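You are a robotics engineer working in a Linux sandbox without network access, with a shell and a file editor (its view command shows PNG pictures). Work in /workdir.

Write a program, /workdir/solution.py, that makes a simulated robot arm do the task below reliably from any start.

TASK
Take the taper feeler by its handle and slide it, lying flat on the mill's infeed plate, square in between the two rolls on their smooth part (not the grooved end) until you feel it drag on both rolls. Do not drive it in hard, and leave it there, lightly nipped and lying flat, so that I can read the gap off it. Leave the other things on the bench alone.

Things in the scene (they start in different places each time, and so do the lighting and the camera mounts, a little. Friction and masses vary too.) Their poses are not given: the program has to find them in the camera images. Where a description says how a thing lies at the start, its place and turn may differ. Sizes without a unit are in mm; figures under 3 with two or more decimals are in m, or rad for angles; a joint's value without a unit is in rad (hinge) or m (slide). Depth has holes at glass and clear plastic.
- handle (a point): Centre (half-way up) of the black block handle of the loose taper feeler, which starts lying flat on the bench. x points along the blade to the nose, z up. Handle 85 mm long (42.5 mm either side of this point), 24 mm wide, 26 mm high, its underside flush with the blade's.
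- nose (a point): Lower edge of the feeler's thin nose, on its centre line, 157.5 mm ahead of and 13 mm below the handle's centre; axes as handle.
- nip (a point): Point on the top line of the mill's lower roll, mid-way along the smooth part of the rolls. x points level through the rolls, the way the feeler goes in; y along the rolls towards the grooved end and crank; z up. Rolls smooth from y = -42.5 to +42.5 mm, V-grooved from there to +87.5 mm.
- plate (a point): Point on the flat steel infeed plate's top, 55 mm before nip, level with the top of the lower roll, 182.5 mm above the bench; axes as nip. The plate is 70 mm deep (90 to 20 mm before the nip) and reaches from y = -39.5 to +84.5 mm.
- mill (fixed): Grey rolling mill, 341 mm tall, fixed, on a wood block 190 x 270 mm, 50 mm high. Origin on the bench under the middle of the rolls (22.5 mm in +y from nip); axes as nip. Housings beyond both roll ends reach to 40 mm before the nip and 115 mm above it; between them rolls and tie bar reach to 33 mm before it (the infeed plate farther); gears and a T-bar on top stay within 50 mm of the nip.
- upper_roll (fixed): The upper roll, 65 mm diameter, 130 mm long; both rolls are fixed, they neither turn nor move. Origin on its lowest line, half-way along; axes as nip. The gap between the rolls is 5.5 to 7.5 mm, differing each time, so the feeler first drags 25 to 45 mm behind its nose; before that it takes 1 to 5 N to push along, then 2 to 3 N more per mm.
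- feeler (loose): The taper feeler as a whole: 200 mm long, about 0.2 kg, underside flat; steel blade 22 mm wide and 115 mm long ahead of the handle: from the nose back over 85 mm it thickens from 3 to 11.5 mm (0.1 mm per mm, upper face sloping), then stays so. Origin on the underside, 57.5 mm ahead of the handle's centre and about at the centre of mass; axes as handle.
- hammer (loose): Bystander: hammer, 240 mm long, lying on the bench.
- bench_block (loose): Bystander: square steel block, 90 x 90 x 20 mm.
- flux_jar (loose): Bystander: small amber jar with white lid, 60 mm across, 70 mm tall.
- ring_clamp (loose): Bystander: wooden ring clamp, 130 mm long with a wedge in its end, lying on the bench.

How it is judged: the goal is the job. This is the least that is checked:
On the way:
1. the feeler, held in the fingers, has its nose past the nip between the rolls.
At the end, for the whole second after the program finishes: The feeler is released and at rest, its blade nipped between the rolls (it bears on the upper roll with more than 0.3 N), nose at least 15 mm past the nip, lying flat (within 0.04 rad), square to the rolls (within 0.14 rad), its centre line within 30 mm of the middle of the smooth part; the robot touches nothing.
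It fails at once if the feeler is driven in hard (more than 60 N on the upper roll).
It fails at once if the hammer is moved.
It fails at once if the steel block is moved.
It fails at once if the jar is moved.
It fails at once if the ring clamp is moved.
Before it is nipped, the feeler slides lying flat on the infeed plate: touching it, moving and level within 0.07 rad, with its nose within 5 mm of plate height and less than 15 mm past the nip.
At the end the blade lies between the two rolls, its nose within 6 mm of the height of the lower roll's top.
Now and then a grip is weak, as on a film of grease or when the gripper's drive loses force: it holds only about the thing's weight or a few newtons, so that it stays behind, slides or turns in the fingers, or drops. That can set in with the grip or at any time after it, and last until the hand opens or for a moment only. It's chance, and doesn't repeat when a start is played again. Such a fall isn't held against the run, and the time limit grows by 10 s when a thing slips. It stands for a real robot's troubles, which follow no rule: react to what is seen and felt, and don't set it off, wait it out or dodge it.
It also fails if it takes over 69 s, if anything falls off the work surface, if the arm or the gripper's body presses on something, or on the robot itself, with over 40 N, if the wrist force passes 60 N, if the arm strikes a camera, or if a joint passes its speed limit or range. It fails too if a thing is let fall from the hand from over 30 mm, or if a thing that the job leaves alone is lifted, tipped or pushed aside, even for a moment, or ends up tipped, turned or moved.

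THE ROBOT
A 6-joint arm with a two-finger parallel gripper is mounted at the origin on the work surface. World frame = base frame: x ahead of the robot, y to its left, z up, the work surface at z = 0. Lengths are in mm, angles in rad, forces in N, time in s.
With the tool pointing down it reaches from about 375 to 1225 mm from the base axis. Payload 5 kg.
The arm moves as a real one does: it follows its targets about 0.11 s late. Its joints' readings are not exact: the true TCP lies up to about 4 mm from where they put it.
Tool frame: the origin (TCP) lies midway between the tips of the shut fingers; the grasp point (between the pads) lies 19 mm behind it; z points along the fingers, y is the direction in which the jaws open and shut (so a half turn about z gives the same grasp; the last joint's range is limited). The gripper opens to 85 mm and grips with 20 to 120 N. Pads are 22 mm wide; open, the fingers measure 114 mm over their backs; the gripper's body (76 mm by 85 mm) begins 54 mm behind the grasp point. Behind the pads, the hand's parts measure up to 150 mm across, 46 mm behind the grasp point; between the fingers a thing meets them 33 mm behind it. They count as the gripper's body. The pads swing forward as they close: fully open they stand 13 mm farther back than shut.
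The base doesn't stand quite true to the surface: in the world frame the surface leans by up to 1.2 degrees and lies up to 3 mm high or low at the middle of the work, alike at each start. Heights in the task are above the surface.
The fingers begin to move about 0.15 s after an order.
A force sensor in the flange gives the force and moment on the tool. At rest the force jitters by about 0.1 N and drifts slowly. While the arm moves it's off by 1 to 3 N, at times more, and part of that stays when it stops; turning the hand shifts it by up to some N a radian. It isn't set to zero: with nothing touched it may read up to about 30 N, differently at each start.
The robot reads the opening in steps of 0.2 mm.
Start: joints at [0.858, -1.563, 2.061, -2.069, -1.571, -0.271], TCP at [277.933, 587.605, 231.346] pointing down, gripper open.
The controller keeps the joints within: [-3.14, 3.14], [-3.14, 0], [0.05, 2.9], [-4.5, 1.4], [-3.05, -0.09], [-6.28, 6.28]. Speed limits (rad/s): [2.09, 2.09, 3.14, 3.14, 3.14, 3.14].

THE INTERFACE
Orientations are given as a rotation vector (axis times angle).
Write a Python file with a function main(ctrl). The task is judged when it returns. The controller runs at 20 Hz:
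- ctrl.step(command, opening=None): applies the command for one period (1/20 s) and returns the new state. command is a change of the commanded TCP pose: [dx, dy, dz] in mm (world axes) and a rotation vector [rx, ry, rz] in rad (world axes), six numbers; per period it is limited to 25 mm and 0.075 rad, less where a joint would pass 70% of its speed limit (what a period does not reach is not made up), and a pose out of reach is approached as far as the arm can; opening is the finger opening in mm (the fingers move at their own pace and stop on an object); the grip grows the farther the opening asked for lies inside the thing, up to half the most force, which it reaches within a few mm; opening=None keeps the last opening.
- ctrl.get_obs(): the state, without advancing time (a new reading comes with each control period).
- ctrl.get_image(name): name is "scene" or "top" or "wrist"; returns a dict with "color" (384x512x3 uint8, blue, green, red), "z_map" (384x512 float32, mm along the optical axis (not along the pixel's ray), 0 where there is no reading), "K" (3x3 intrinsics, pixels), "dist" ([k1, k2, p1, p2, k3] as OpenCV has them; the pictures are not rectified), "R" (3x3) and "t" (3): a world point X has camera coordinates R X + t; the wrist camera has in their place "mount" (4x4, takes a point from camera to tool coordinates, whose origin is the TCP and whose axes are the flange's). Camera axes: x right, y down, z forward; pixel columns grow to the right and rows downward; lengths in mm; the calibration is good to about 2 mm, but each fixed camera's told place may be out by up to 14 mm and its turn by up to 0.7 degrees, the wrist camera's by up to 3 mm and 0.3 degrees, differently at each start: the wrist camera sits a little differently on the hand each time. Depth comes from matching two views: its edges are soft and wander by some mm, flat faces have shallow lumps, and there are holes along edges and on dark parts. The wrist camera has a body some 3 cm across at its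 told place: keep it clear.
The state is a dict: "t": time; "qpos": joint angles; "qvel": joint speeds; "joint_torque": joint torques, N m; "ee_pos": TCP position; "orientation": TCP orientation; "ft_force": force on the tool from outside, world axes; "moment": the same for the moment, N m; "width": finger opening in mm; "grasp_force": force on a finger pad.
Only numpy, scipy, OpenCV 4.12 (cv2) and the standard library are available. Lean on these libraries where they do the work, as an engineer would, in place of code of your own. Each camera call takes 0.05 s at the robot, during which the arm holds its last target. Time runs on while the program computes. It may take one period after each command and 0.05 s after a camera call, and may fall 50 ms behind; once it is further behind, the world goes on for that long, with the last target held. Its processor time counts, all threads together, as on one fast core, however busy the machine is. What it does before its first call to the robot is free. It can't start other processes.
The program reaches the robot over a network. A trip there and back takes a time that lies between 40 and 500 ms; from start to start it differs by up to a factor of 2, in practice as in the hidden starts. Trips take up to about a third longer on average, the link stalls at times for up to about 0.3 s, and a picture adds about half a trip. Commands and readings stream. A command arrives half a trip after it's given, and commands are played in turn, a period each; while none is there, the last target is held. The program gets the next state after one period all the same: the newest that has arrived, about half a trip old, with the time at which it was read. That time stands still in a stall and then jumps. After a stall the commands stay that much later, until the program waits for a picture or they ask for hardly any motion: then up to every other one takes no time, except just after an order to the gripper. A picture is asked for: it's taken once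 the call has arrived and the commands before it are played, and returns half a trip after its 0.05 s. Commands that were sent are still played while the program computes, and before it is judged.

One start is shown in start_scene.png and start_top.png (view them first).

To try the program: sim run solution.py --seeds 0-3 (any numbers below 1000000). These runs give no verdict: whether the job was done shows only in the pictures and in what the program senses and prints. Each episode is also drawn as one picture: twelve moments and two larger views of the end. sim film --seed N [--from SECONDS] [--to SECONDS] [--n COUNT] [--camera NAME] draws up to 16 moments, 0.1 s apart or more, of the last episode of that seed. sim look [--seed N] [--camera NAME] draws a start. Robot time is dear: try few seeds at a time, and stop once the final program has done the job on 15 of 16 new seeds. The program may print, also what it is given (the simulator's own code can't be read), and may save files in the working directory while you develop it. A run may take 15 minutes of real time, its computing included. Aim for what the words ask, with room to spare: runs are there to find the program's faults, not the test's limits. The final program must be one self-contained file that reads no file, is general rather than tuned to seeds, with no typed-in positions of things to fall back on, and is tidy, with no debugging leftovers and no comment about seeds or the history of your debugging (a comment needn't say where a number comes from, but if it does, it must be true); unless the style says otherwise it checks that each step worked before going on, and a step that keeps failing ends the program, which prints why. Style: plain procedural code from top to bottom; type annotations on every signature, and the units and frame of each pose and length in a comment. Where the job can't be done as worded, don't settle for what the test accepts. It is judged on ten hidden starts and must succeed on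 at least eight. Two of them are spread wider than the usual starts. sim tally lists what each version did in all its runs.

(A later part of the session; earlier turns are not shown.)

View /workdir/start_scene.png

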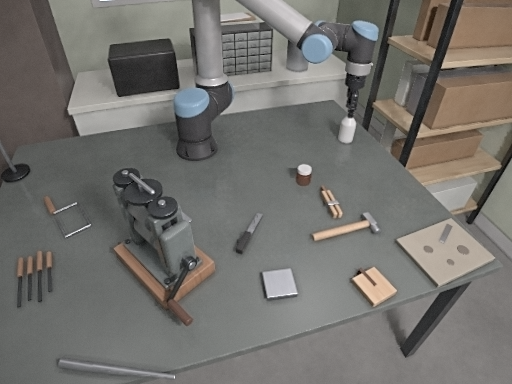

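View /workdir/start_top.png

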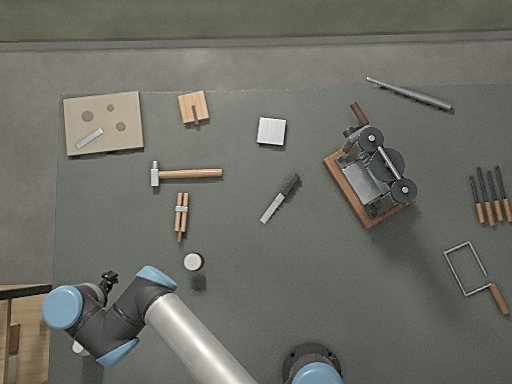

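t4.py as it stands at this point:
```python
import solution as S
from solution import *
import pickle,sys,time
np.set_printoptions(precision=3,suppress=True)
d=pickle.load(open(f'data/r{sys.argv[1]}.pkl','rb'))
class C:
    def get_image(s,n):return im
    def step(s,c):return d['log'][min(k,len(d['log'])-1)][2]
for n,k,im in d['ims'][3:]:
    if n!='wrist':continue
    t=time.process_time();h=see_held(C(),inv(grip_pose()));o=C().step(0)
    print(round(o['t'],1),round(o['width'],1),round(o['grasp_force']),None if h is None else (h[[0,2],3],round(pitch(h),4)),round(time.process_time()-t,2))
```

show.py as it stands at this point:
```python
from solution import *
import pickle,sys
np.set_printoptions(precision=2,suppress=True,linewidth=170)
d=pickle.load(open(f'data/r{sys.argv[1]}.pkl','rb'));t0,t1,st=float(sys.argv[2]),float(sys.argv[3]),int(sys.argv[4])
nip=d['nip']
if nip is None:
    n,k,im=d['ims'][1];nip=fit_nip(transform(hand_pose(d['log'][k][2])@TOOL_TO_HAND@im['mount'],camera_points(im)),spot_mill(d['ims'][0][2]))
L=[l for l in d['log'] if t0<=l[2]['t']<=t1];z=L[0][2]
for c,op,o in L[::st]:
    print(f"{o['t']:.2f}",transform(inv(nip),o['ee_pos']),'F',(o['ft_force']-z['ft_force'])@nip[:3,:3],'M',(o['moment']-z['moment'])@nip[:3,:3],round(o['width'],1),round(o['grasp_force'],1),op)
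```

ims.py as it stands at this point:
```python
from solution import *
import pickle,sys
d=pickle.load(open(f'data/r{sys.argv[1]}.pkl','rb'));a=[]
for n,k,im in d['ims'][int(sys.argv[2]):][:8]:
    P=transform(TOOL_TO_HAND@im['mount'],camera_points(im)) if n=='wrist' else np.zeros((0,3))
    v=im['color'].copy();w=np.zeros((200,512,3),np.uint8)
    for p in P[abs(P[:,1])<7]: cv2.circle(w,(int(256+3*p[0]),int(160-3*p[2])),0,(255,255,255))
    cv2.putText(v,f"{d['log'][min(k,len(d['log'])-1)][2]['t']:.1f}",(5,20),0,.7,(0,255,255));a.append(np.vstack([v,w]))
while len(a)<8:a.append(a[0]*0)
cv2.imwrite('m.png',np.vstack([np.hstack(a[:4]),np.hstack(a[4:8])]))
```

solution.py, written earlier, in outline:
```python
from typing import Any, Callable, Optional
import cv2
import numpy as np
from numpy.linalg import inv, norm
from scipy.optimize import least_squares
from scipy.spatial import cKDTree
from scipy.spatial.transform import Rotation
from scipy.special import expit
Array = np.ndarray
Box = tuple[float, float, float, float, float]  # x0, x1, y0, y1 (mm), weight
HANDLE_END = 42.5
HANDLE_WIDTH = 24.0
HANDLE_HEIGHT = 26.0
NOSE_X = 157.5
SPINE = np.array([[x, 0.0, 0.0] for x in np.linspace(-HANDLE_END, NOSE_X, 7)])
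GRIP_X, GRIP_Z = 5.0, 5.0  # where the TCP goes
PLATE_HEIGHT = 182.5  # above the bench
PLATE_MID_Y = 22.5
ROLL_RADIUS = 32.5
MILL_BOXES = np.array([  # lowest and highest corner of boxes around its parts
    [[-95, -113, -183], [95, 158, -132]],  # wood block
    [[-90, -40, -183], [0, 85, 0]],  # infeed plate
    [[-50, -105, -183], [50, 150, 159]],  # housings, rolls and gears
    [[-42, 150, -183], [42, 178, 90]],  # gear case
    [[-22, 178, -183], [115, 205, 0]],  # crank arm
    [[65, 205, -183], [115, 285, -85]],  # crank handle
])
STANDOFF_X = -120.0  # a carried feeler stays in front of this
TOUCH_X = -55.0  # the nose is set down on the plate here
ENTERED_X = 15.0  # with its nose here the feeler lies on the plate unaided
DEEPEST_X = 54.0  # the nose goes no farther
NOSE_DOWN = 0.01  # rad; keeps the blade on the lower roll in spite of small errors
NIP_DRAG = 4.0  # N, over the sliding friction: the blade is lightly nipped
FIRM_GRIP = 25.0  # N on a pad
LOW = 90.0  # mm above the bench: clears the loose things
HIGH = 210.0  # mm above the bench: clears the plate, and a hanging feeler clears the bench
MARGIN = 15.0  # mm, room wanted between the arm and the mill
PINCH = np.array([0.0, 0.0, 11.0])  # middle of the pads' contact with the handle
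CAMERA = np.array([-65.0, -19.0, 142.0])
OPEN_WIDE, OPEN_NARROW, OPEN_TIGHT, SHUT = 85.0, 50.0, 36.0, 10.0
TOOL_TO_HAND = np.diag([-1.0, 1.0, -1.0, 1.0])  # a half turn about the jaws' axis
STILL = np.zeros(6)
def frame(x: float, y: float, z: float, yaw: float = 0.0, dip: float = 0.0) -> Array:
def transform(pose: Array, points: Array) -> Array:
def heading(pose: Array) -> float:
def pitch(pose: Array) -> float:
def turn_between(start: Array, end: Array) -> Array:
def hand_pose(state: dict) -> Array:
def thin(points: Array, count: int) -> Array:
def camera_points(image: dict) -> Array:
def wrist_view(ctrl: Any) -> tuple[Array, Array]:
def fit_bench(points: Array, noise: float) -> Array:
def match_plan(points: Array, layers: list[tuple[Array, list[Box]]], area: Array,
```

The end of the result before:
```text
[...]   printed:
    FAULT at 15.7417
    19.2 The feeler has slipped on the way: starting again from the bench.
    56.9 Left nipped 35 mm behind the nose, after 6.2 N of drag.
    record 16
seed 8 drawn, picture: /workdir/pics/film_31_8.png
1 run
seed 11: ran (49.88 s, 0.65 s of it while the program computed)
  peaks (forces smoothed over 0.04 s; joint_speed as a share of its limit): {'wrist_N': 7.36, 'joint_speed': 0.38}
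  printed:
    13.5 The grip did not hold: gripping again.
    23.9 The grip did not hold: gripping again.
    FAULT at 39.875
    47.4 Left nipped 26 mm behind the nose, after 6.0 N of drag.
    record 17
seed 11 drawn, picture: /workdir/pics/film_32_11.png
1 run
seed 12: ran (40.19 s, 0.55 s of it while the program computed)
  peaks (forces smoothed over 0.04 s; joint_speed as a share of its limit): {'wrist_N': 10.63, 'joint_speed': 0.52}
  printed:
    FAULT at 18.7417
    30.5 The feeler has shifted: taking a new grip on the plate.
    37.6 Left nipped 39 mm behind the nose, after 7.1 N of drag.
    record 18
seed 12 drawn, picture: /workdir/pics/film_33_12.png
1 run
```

```bash
cd /workdir; python3 t4.py 17; python3 t4.py 18; python3 show.py 18 19 38 8 | cut -c1-110
```

```text
9.0 22.9 60 (array([-5.508, -5.514]), -0.0071) 0.18
10.1 22.9 59 (array([-6.908, -6.127]), 0.0587) 0.32
10.4 22.9 59 (array([-6.953, -6.097]), 0.0578) 0.27
16.1 85.0 0 None 0.23
19.4 22.9 60 (array([-6.174, -5.697]), -0.0017) 0.28
20.6 22.9 60 (array([-7.544, -6.201]), 0.0584) 0.29
20.8 22.9 60 (array([-7.688, -6.144]), 0.0561) 0.27
26.5 85.0 0 None 0.24
29.9 22.9 60 (array([-5.429, -5.669]), -0.0032) 0.25
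31.0 22.9 59 (array([-5.516, -5.651]), 0.0009) 0.27
33.4 22.9 59 (array([-5.363, -5.627]), 0.0016) 0.29
35.5 22.9 59 (array([-5.503, -5.616]), 0.0019) 0.26
38.4 22.9 59 (array([-5.362, -5.73 ]), -0.0042) 0.28
43.0 24.0 8 (array([-5.392, -5.517]), -0.0019) 0.27
43.5 24.0 8 (array([-5.51 , -5.518]), -0.0017) 0.29
46.6 24.0 8 (array([-5.323, -5.492]), -0.0046) 0.3
47.4 50.0 0 (array([-5.653, -7.112]), -0.016) 0.29
11.3 22.6 60 (array([-4.692, -6.2  ]), -0.0025) 0.18
12.5 22.6 59 (array([-4.44 , -6.186]), -0.0007) 0.26
16.4 22.6 59 (array([-4.488, -6.206]), 0.0014) 0.26
18.7 22.6 59 (array([-4.443, -6.201]), 0.0023) 0.23
19.9 24.0 1 (array([-4.697, -6.09 ]), 0.0154) 0.26
25.3 24.0 1 (array([-4.99 , -6.219]), 0.0225) 0.24
25.9 24.0 1 (array([-4.949, -6.193]), 0.0195) 0.25
30.5 24.0 1 (array([-5.023, -6.207]), 0.0226) 0.24
31.4 50.0 0 (array([ -4.954, -11.12 ]), -0.0092) 0.21
33.1 22.6 62 (array([-5.138, -7.054]), -0.0103) 0.22
33.7 22.6 62 (array([-5.186, -7.009]), -0.0126) 0.2
36.7 22.6 63 (array([-5.381, -7.123]), -0.007) 0.19
37.6 50.0 0 (array([-5.486, -6.708]), -0.0077) 0.19
19.04 [-207.73    0.02   11.68] F [0. 0. 0.] M [0. 0. 0.] 22.6 59.3 23.97
19.44 [-207.69    0.08   10.91] F [-0.05  0.11  1.49] M [-0.  -0.1  0. ] 24.0 1.0 23.97
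20.14 [-207.68    0.08   10.87] F [-0.15  0.3   1.69] M [-0.01 -0.09 -0.01] 24.0 1.0 23.97
20.54 [-202.65    0.08   10.86] F [-0.19  0.21  0.76] M [ 0.   -0.09 -0.01] 24.0 1.0 23.97
20.94 [-196.52    0.07   10.86] F [-0.15 -0.09  1.14] M [ 0.   -0.07  0.01] 24.0 0.9 23.97
21.34 [-190.21    0.08   10.86] F [ 0.11 -0.35  1.81] M [-0.02 -0.09  0.01] 24.0 0.9 23.97
21.74 [-184.16    0.08   10.86] F [ 0.56 -0.33  0.67] M [ 0.01 -0.07  0.01] 24.0 0.9 23.97
22.14 [-178.1     0.08   10.85] F [0.17 0.27 1.06] M [-0.02 -0.07  0.  ] 24.0 0.9 23.97
22.54 [-172.03    0.08   10.86] F [ 0.98 -0.01  0.5 ] M [-0.   -0.04  0.03] 24.0 0.9 23.97
22.94 [-165.95    0.08   10.85] F [ 0.47 -0.1   1.19] M [ 0.01 -0.06  0.02] 24.0 0.9 23.97
23.34 [-159.87    0.08   10.86] F [ 0.78 -0.2   1.37] M [ 0.   -0.06  0.02] 24.0 0.9 23.97
23.74 [-153.8     0.08   10.86] F [0.53 0.62 0.61] M [-0.02 -0.04  0.  ] 24.0 0.9 23.97
24.14 [-147.73    0.08   10.86] F [-0.    0.22  0.83] M [-0.01 -0.09 -0.  ] 24.0 1.0 23.97
24.54 [-141.65    0.08   10.85] F [0.12 0.12 1.27] M [-0.03 -0.07  0.01] 24.0 0.9 23.97
24.94 [-137.71    0.08   10.85] F [0.01 0.25 1.14] M [-0.02 -0.09 -0.01] 24.0 0.9 23.97
25.96 [-137.69    0.08   10.86] F [0.04 0.22 1.  ] M [-0.02 -0.08 -0.  ] 24.0 0.9 23.97
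26.36 [-136.45    0.08   10.84] F [0.76 0.05 1.2 ] M [-0.01 -0.08  0.02] 24.0 0.9 23.97
26.76 [-134.77    0.08   10.83] F [ 0.33 -0.02  0.9 ] M [-0.01 -0.07  0.01] 24.0 0.9 23.97
27.16 [-133.06    0.08   10.81] F [-0.28  0.4   0.95] M [-0.01 -0.1  -0.01] 24.0 0.9 23.97
27.56 [-131.35    0.08   10.8 ] F [0.23 0.15 0.73] M [-0.  -0.1 -0. ] 24.0 0.9 23.97
27.96 [-129.64    0.08   10.78] F [ 0.25 -0.34  1.19] M [-0.01 -0.09 -0.  ] 24.0 0.9 23.97
28.36 [-127.93    0.08   10.76] F [ 0.48 -0.02  1.15] M [-0.01 -0.07  0.01] 24.0 0.9 23.97
28.76 [-126.22    0.08   10.74] F [0.41 0.35 1.39] M [-0.02 -0.07  0.  ] 24.0 0.9 23.97
29.16 [-124.51    0.08   10.73] F [0.37 0.15 1.3 ] M [-0.02 -0.08 -0.  ] 24.0 0.9 23.97
29.56 [-122.8     0.08   10.71] F [-0.41 -0.3   0.95] M [ 0.01 -0.1  -0.01] 24.0 1.0 23.97
29.96 [-121.69    0.09   10.71] F [ 0.18 -0.01  0.85] M [-0.   -0.08  0.01] 24.0 1.0 23.97
30.67 [-121.69    0.09   10.71] F [0.01 0.08 0.73] M [ 0.02 -0.07  0.01] 24.0 1.0 None
31.07 [-121.61    0.16   10.84] F [ 0.33 -0.02  2.02] M [ 0.02 -0.13 -0.01] 50.0 0.0 None
31.77 [-121.55    0.19    9.6 ] F [0.7  0.24 2.86] M [ 0.   -0.1   0.01] 50.0 0.0 None
32.17 [-121.42   -0.      6.52] F [ 1.27 -0.02  3.61] M [-0.05 -0.07  0.02] 50.0 0.0 None
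32.57 [-121.42    0.      6.53] F [1.05 0.06 3.24] M [-0.04 -0.08  0.01] 24.2 0.0 None
33.27 [-121.32    0.1     6.72] F [ 0.65 -0.31  5.73] M [-0.18 -0.03  0.01] 22.6 62.0 None
33.98 [-121.11    0.08    6.72] F [-0.11 -0.17  5.98] M [-0.11  0.19  0.01] 22.6 62.1 None
34.38 [-119.4     0.13    6.72] F [-0.39 -0.27  5.49] M [-0.02  0.16  0.01] 22.6 62.0 None
34.77 [-117.68    0.14    6.71] F [0.26 0.6  5.32] M [-0.05  0.18  0.02] 22.6 62.1 None
35.17 [-116.01    0.14    6.7 ] F [-0.21 -0.14  5.43] M [-0.02  0.2   0.02] 22.6 62.1 None
35.58 [-114.34    0.15    6.71] F [-1.23  0.31  6.  ] M [-0.06  0.24 -0.01] 22.6 62.1 None
35.98 [-112.92    0.21    6.72] F [-6.26 -0.56  9.88] M [-0.22  1.79 -0.03] 22.6 62.6 None
36.67 [-112.86    0.21    6.72] F [-6.82 -0.52 10.21] M [-0.24  2.   -0.04] 22.6 62.6 None
37.08 [-112.68    0.03    6.5 ] F [0.59 0.22 3.15] M [-0.03 -0.11  0.  ] 33.3 0.0 None
37.77 [-112.62    0.      6.44] F [0.58 0.17 3.  ] M [-0.02 -0.1   0.01] 50.0 0.0 None
```

```bash
cd /workdir; python3 show.py 17 8.3 10.2 1 | cut -c1-110; python3 show.py 17 19.3 20.4 1 | cut -c1-110;python3 show.py 17 29.8 30.8 1 | cut -c1-110; python3 ims.py 17 2
```

View /workdir/m.png

```text
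8.31 [-462.02   55.75 -178.98] F [0. 0. 0.] M [0. 0. 0.] 50.0 0.0 None
8.36 [-462.02   55.75 -178.98] F [ 0.03 -0.21  0.01] M [ 0.01 -0.01  0.  ] 46.4 0.0 None
8.41 [-462.02   55.74 -178.98] F [ 0.11 -0.2  -0.14] M [ 0.01 -0.   -0.  ] 39.3 0.0 None
8.46 [-462.02   55.74 -178.98] F [ 0.1  -0.2   0.06] M [ 0.   -0.01 -0.  ] 31.7 0.0 None
8.51 [-462.02   55.72 -178.99] F [-0.23  0.57 -0.37] M [ 0.44  0.04 -0.05] 24.2 1.8 None
8.56 [-462.08   56.08 -178.74] F [ 0.13 -0.31  0.44] M [ 0.07 -0.1   0.02] 22.9 59.4 None
8.61 [-462.07   56.07 -178.75] F [-0.28 -0.15  2.96] M [0.13 0.04 0.02] 22.9 59.7 None
8.66 [-462.07   56.07 -178.75] F [-0.36  0.03  3.08] M [0.14 0.04 0.03] 22.9 59.7 None
8.71 [-462.07   56.07 -178.75] F [ 0.18 -2.74  1.96] M [-0.44 -0.11 -0.08] 22.9 59.3 None
8.98 [-462.06   56.03 -178.78] F [-0.19 -0.34  2.96] M [ 0.06 -0.01  0.03] 22.9 59.6 None
9.03 [-462.06   56.03 -178.78] F [-0.02 -0.49  3.07] M [ 0.06 -0.01  0.04] 22.9 59.6 None
9.08 [-462.06   56.03 -178.78] F [-0.02 -0.53  2.94] M [ 0.06 -0.01  0.03] 22.9 59.6 None
9.13 [-462.06   56.03 -178.77] F [-0.11 -0.4   2.75] M [ 0.1  -0.    0.04] 22.9 59.6 None
9.18 [-462.04   55.91 -178.71] F [ 0.19 -0.54 -1.68] M [0.06 0.   0.04] 22.9 59.0 None
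9.23 [-461.99   55.62 -178.21] F [ 0.28 -0.42 -2.41] M [0.01 0.01 0.02] 22.9 58.9 None
9.28 [-461.96   55.47 -176.77] F [ 0.16  0.03 -2.6 ] M [ 0.01 -0.    0.01] 22.9 58.8 None
9.33 [-461.95   55.4  -174.38] F [-0.37 -0.08 -2.62] M [-0.01 -0.    0.  ] 22.9 58.8 None
9.38 [-461.95   55.36 -171.28] F [-0.28 -0.16 -2.68] M [-0.01  0.   -0.  ] 22.9 58.8 None
9.43 [-461.96   55.35 -167.81] F [-0.54 -0.59 -2.8 ] M [-0.02  0.05  0.  ] 22.9 58.9 None
9.48 [-461.98   55.35 -164.39] F [ 0.16 -0.37 -3.24] M [-0.02  0.11  0.  ] 22.9 58.8 None
9.53 [-461.99   55.37 -161.42] F [-0.33 -0.18 -2.98] M [-0.01  0.09  0.  ] 22.9 58.8 None
9.58 [-462.     55.4  -159.26] F [ 0.42 -0.24 -2.15] M [-0.   0.1  0. ] 22.9 58.8 None
9.63 [-462.01   55.4  -158.05] F [-0.22 -0.23 -2.29] M [-0.    0.11  0.  ] 22.9 58.8 None
9.68 [-462.     55.36 -157.55] F [ 0.01 -0.14 -2.26] M [ 0.   0.1 -0. ] 22.9 58.8 None
9.73 [-461.99   55.31 -157.38] F [-0.53 -0.3  -2.15] M [-0.01  0.12  0.  ] 22.9 58.8 None
9.78 [-461.98   55.28 -157.33] F [-0.37 -0.22 -2.15] M [-0.01  0.11 -0.01] 22.9 58.8 None
9.83 [-461.97   55.24 -157.33] F [-0.3  -0.34 -1.99] M [-0.01  0.11 -0.  ] 22.9 58.8 None
10.11 [-461.96   55.22 -157.34] F [-0.51 -0.38 -2.14] M [-0.01  0.12  0.  ] 22.9 58.8 None
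19.43 [-460.62   59.35 -178.72] F [0. 0. 0.] M [0. 0. 0.] 22.9 59.7 None
19.48 [-460.62   59.36 -178.72] F [ 0.1  -0.21  0.22] M [-0.01 -0.01 -0.  ] 22.9 59.7 None
19.53 [-460.62   59.35 -178.73] F [ 0.71 -2.73 -1.2 ] M [-0.68 -0.22 -0.12] 22.9 59.1 None
19.58 [-460.61   59.31 -178.75] F [ 0.21 -0.11 -0.11] M [-0.05 -0.02 -0.01] 22.9 59.5 None
19.63 [-460.59   59.18 -178.68] F [ 0.29 -0.27 -5.2 ] M [-0.09 -0.05  0.  ] 22.9 58.9 None
19.68 [-460.54   58.89 -178.19] F [ 0.81 -0.53 -6.3 ] M [-0.14 -0.04 -0.01] 22.9 58.8 None
19.73 [-460.5    58.73 -176.76] F [ 1.   -0.61 -6.6 ] M [-0.15 -0.06 -0.01] 22.9 58.5 None
19.78 [-460.49   58.65 -174.38] F [ 0.81 -0.25 -6.21] M [-0.15 -0.05 -0.02] 22.9 58.0 None
19.83 [-460.49   58.61 -171.28] F [ 0.85 -0.71 -6.43] M [-0.16 -0.06 -0.02] 22.9 57.3 None
19.88 [-460.5    58.59 -167.82] F [ 1.   -0.98 -6.73] M [-0.18  0.   -0.02] 22.9 59.5 None
19.93 [-460.51   58.57 -164.4 ] F [ 0.75 -0.63 -6.15] M [-0.15  0.05 -0.01] 22.9 59.5 None
19.98 [-460.52   58.59 -161.44] F [ 0.12 -0.72 -6.01] M [-0.15  0.04 -0.02] 22.9 59.5 None
20.03 [-460.53   58.61 -159.28] F [ 0.51 -0.58 -6.1 ] M [-0.15  0.04 -0.02] 22.9 59.5 None
20.08 [-460.53   58.61 -158.07] F [ 0.33 -1.05 -6.52] M [-0.14  0.04 -0.02] 22.9 59.5 None
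20.13 [-460.52   58.57 -157.57] F [ 0.28 -0.2  -6.72] M [-0.15  0.04 -0.02] 22.9 59.5 None
20.18 [-460.51   58.53 -157.4 ] F [ 0.17 -0.57 -6.52] M [-0.14  0.05 -0.02] 22.9 59.5 None
20.23 [-460.5    58.49 -157.35] F [ 0.11 -0.43 -6.79] M [-0.15  0.04 -0.03] 22.9 59.5 None
20.28 [-460.49   58.45 -157.35] F [ 0.03 -0.51 -6.71] M [-0.14  0.04 -0.02] 22.9 59.5 None
29.88 [-459.78   62.81 -178.78] F [0. 0. 0.] M [0. 0. 0.] 22.9 59.7 None
29.93 [-459.78   62.82 -178.78] F [ 0.27 -0.08 -0.04] M [-0.    0.01  0.  ] 22.9 59.7 None
29.98 [-459.78   62.81 -178.78] F [-0.04 -0.11  0.08] M [-0. -0.  0.] 22.9 59.7 None
30.03 [-459.78   62.82 -178.77] F [-0.19 -0.04 -0.09] M [0.03 0.01 0.  ] 22.9 59.7 None
30.08 [-459.75   62.69 -178.71] F [ 0.35 -0.72 -4.76] M [-0.08 -0.04  0.02] 22.9 59.1 None
30.13 [-459.7    62.37 -178.23] F [ 0.18 -1.16 -6.46] M [-0.15  0.07 -0.01] 22.9 59.1 None
30.18 [-459.67   62.16 -176.83] F [-0.42 -1.03 -7.39] M [-0.15  0.06 -0.01] 22.9 59.1 None
30.23 [-459.66   62.07 -174.46] F [-0.09 -0.9  -6.99] M [-0.15  0.05 -0.02] 22.9 59.1 None
30.28 [-459.66   62.03 -171.36] F [ 0.02 -1.   -7.  ] M [-0.14  0.05 -0.01] 22.9 59.1 None
30.33 [-459.66   62.03 -167.89] F [ 0.54 -0.89 -6.23] M [-0.15  0.05 -0.01] 22.9 59.1 None
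30.38 [-459.67   62.04 -164.46] F [-0.1  -0.52 -6.63] M [-0.15  0.05 -0.02] 22.9 59.1 None
30.43 [-459.68   62.05 -161.49] F [-0.3  -0.48 -5.89] M [-0.15  0.05 -0.02] 22.9 59.1 None
30.48 [-459.69   62.08 -159.33] F [-0.79 -0.68 -6.43] M [-0.14  0.05 -0.01] 22.9 59.1 None
30.53 [-459.7    62.08 -158.12] F [-0.66 -0.3  -6.27] M [-0.16  0.04 -0.01] 22.9 59.1 None
30.58 [-459.69   62.04 -157.62] F [-0.59 -0.3  -6.51] M [-0.15  0.05 -0.02] 22.9 59.1 None
30.63 [-459.68   61.99 -157.45] F [-0.38 -0.13 -6.69] M [-0.15  0.04 -0.01] 22.9 59.1 None
30.68 [-459.67   61.96 -157.4 ] F [-0.35 -0.42 -6.58] M [-0.15  0.05 -0.02] 22.9 59.1 None
30.73 [-459.66   61.92 -157.4 ] F [-0.34 -0.2  -7.02] M [-0.14  0.04 -0.02] 22.9 59.1 None
```

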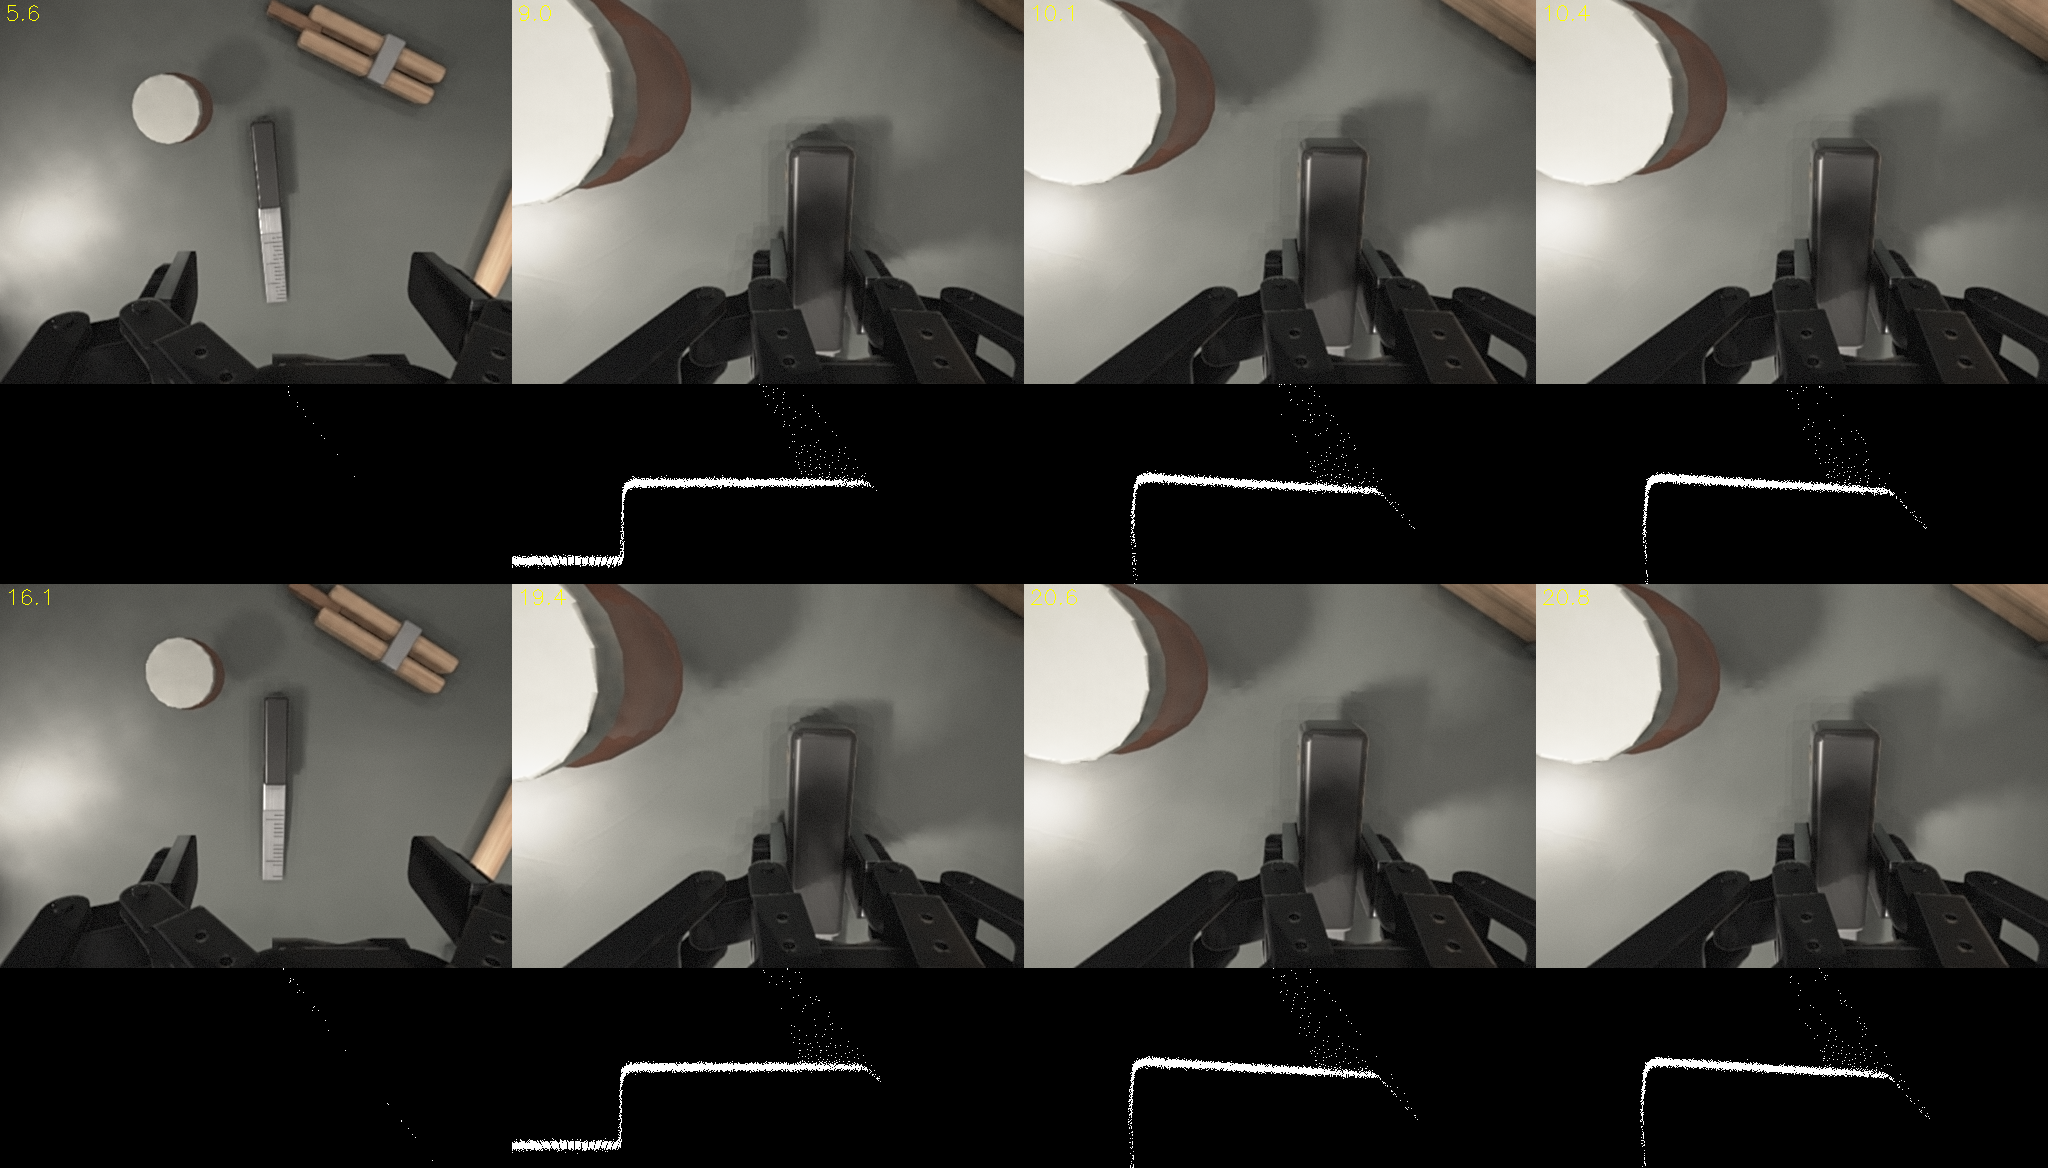

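```bash
cd /workdir; python3 - <<'E'
from solution import *
import pickle
v=np.zeros((500,1800,3),np.uint8)
d=pickle.load(open('data/r17.pkl','rb'))
for j,i in enumerate((2,-3,-1)):
    n,k,im=d['ims'][i];P=transform(TOOL_TO_HAND@im['mount'],camera_points(im));P=P[(P[:,2]>-1)&(abs(P[:,0])<25)]
    for p in P[::2]:cv2.circle(v,(int(300+600*j+3.5*p[1]),int(450-3.5*p[2])),0,(255,255,255))
    print(d['log'][k][2]['width'],[(z,round(np.percentile(abs(P[(P[:,2]>z)&(P[:,2]<z+8),1]),99))) for z in range(8,96,8) if ((P[:,2]>z)&(P[:,2]<z+8)).sum()>20])
cv2.imwrite('m.png',v)
E
```

View /workdir/m.png

```text
85.02600000000001 [(8, 74), (16, 79), (24, 74), (32, 69), (40, 71), (48, 81), (56, 74), (64, 73), (72, 70), (80, 69), (88, 29)]
23.976 [(8, 68), (16, 25), (24, 58), (32, 61), (40, 59), (48, 52), (56, 52), (64, 55), (72, 57), (80, 58), (88, 20)]
49.95 [(8, 63), (16, 38), (24, 66), (32, 64), (40, 69), (48, 56), (56, 58), (64, 62), (72, 61), (80, 61), (88, 23)]
```

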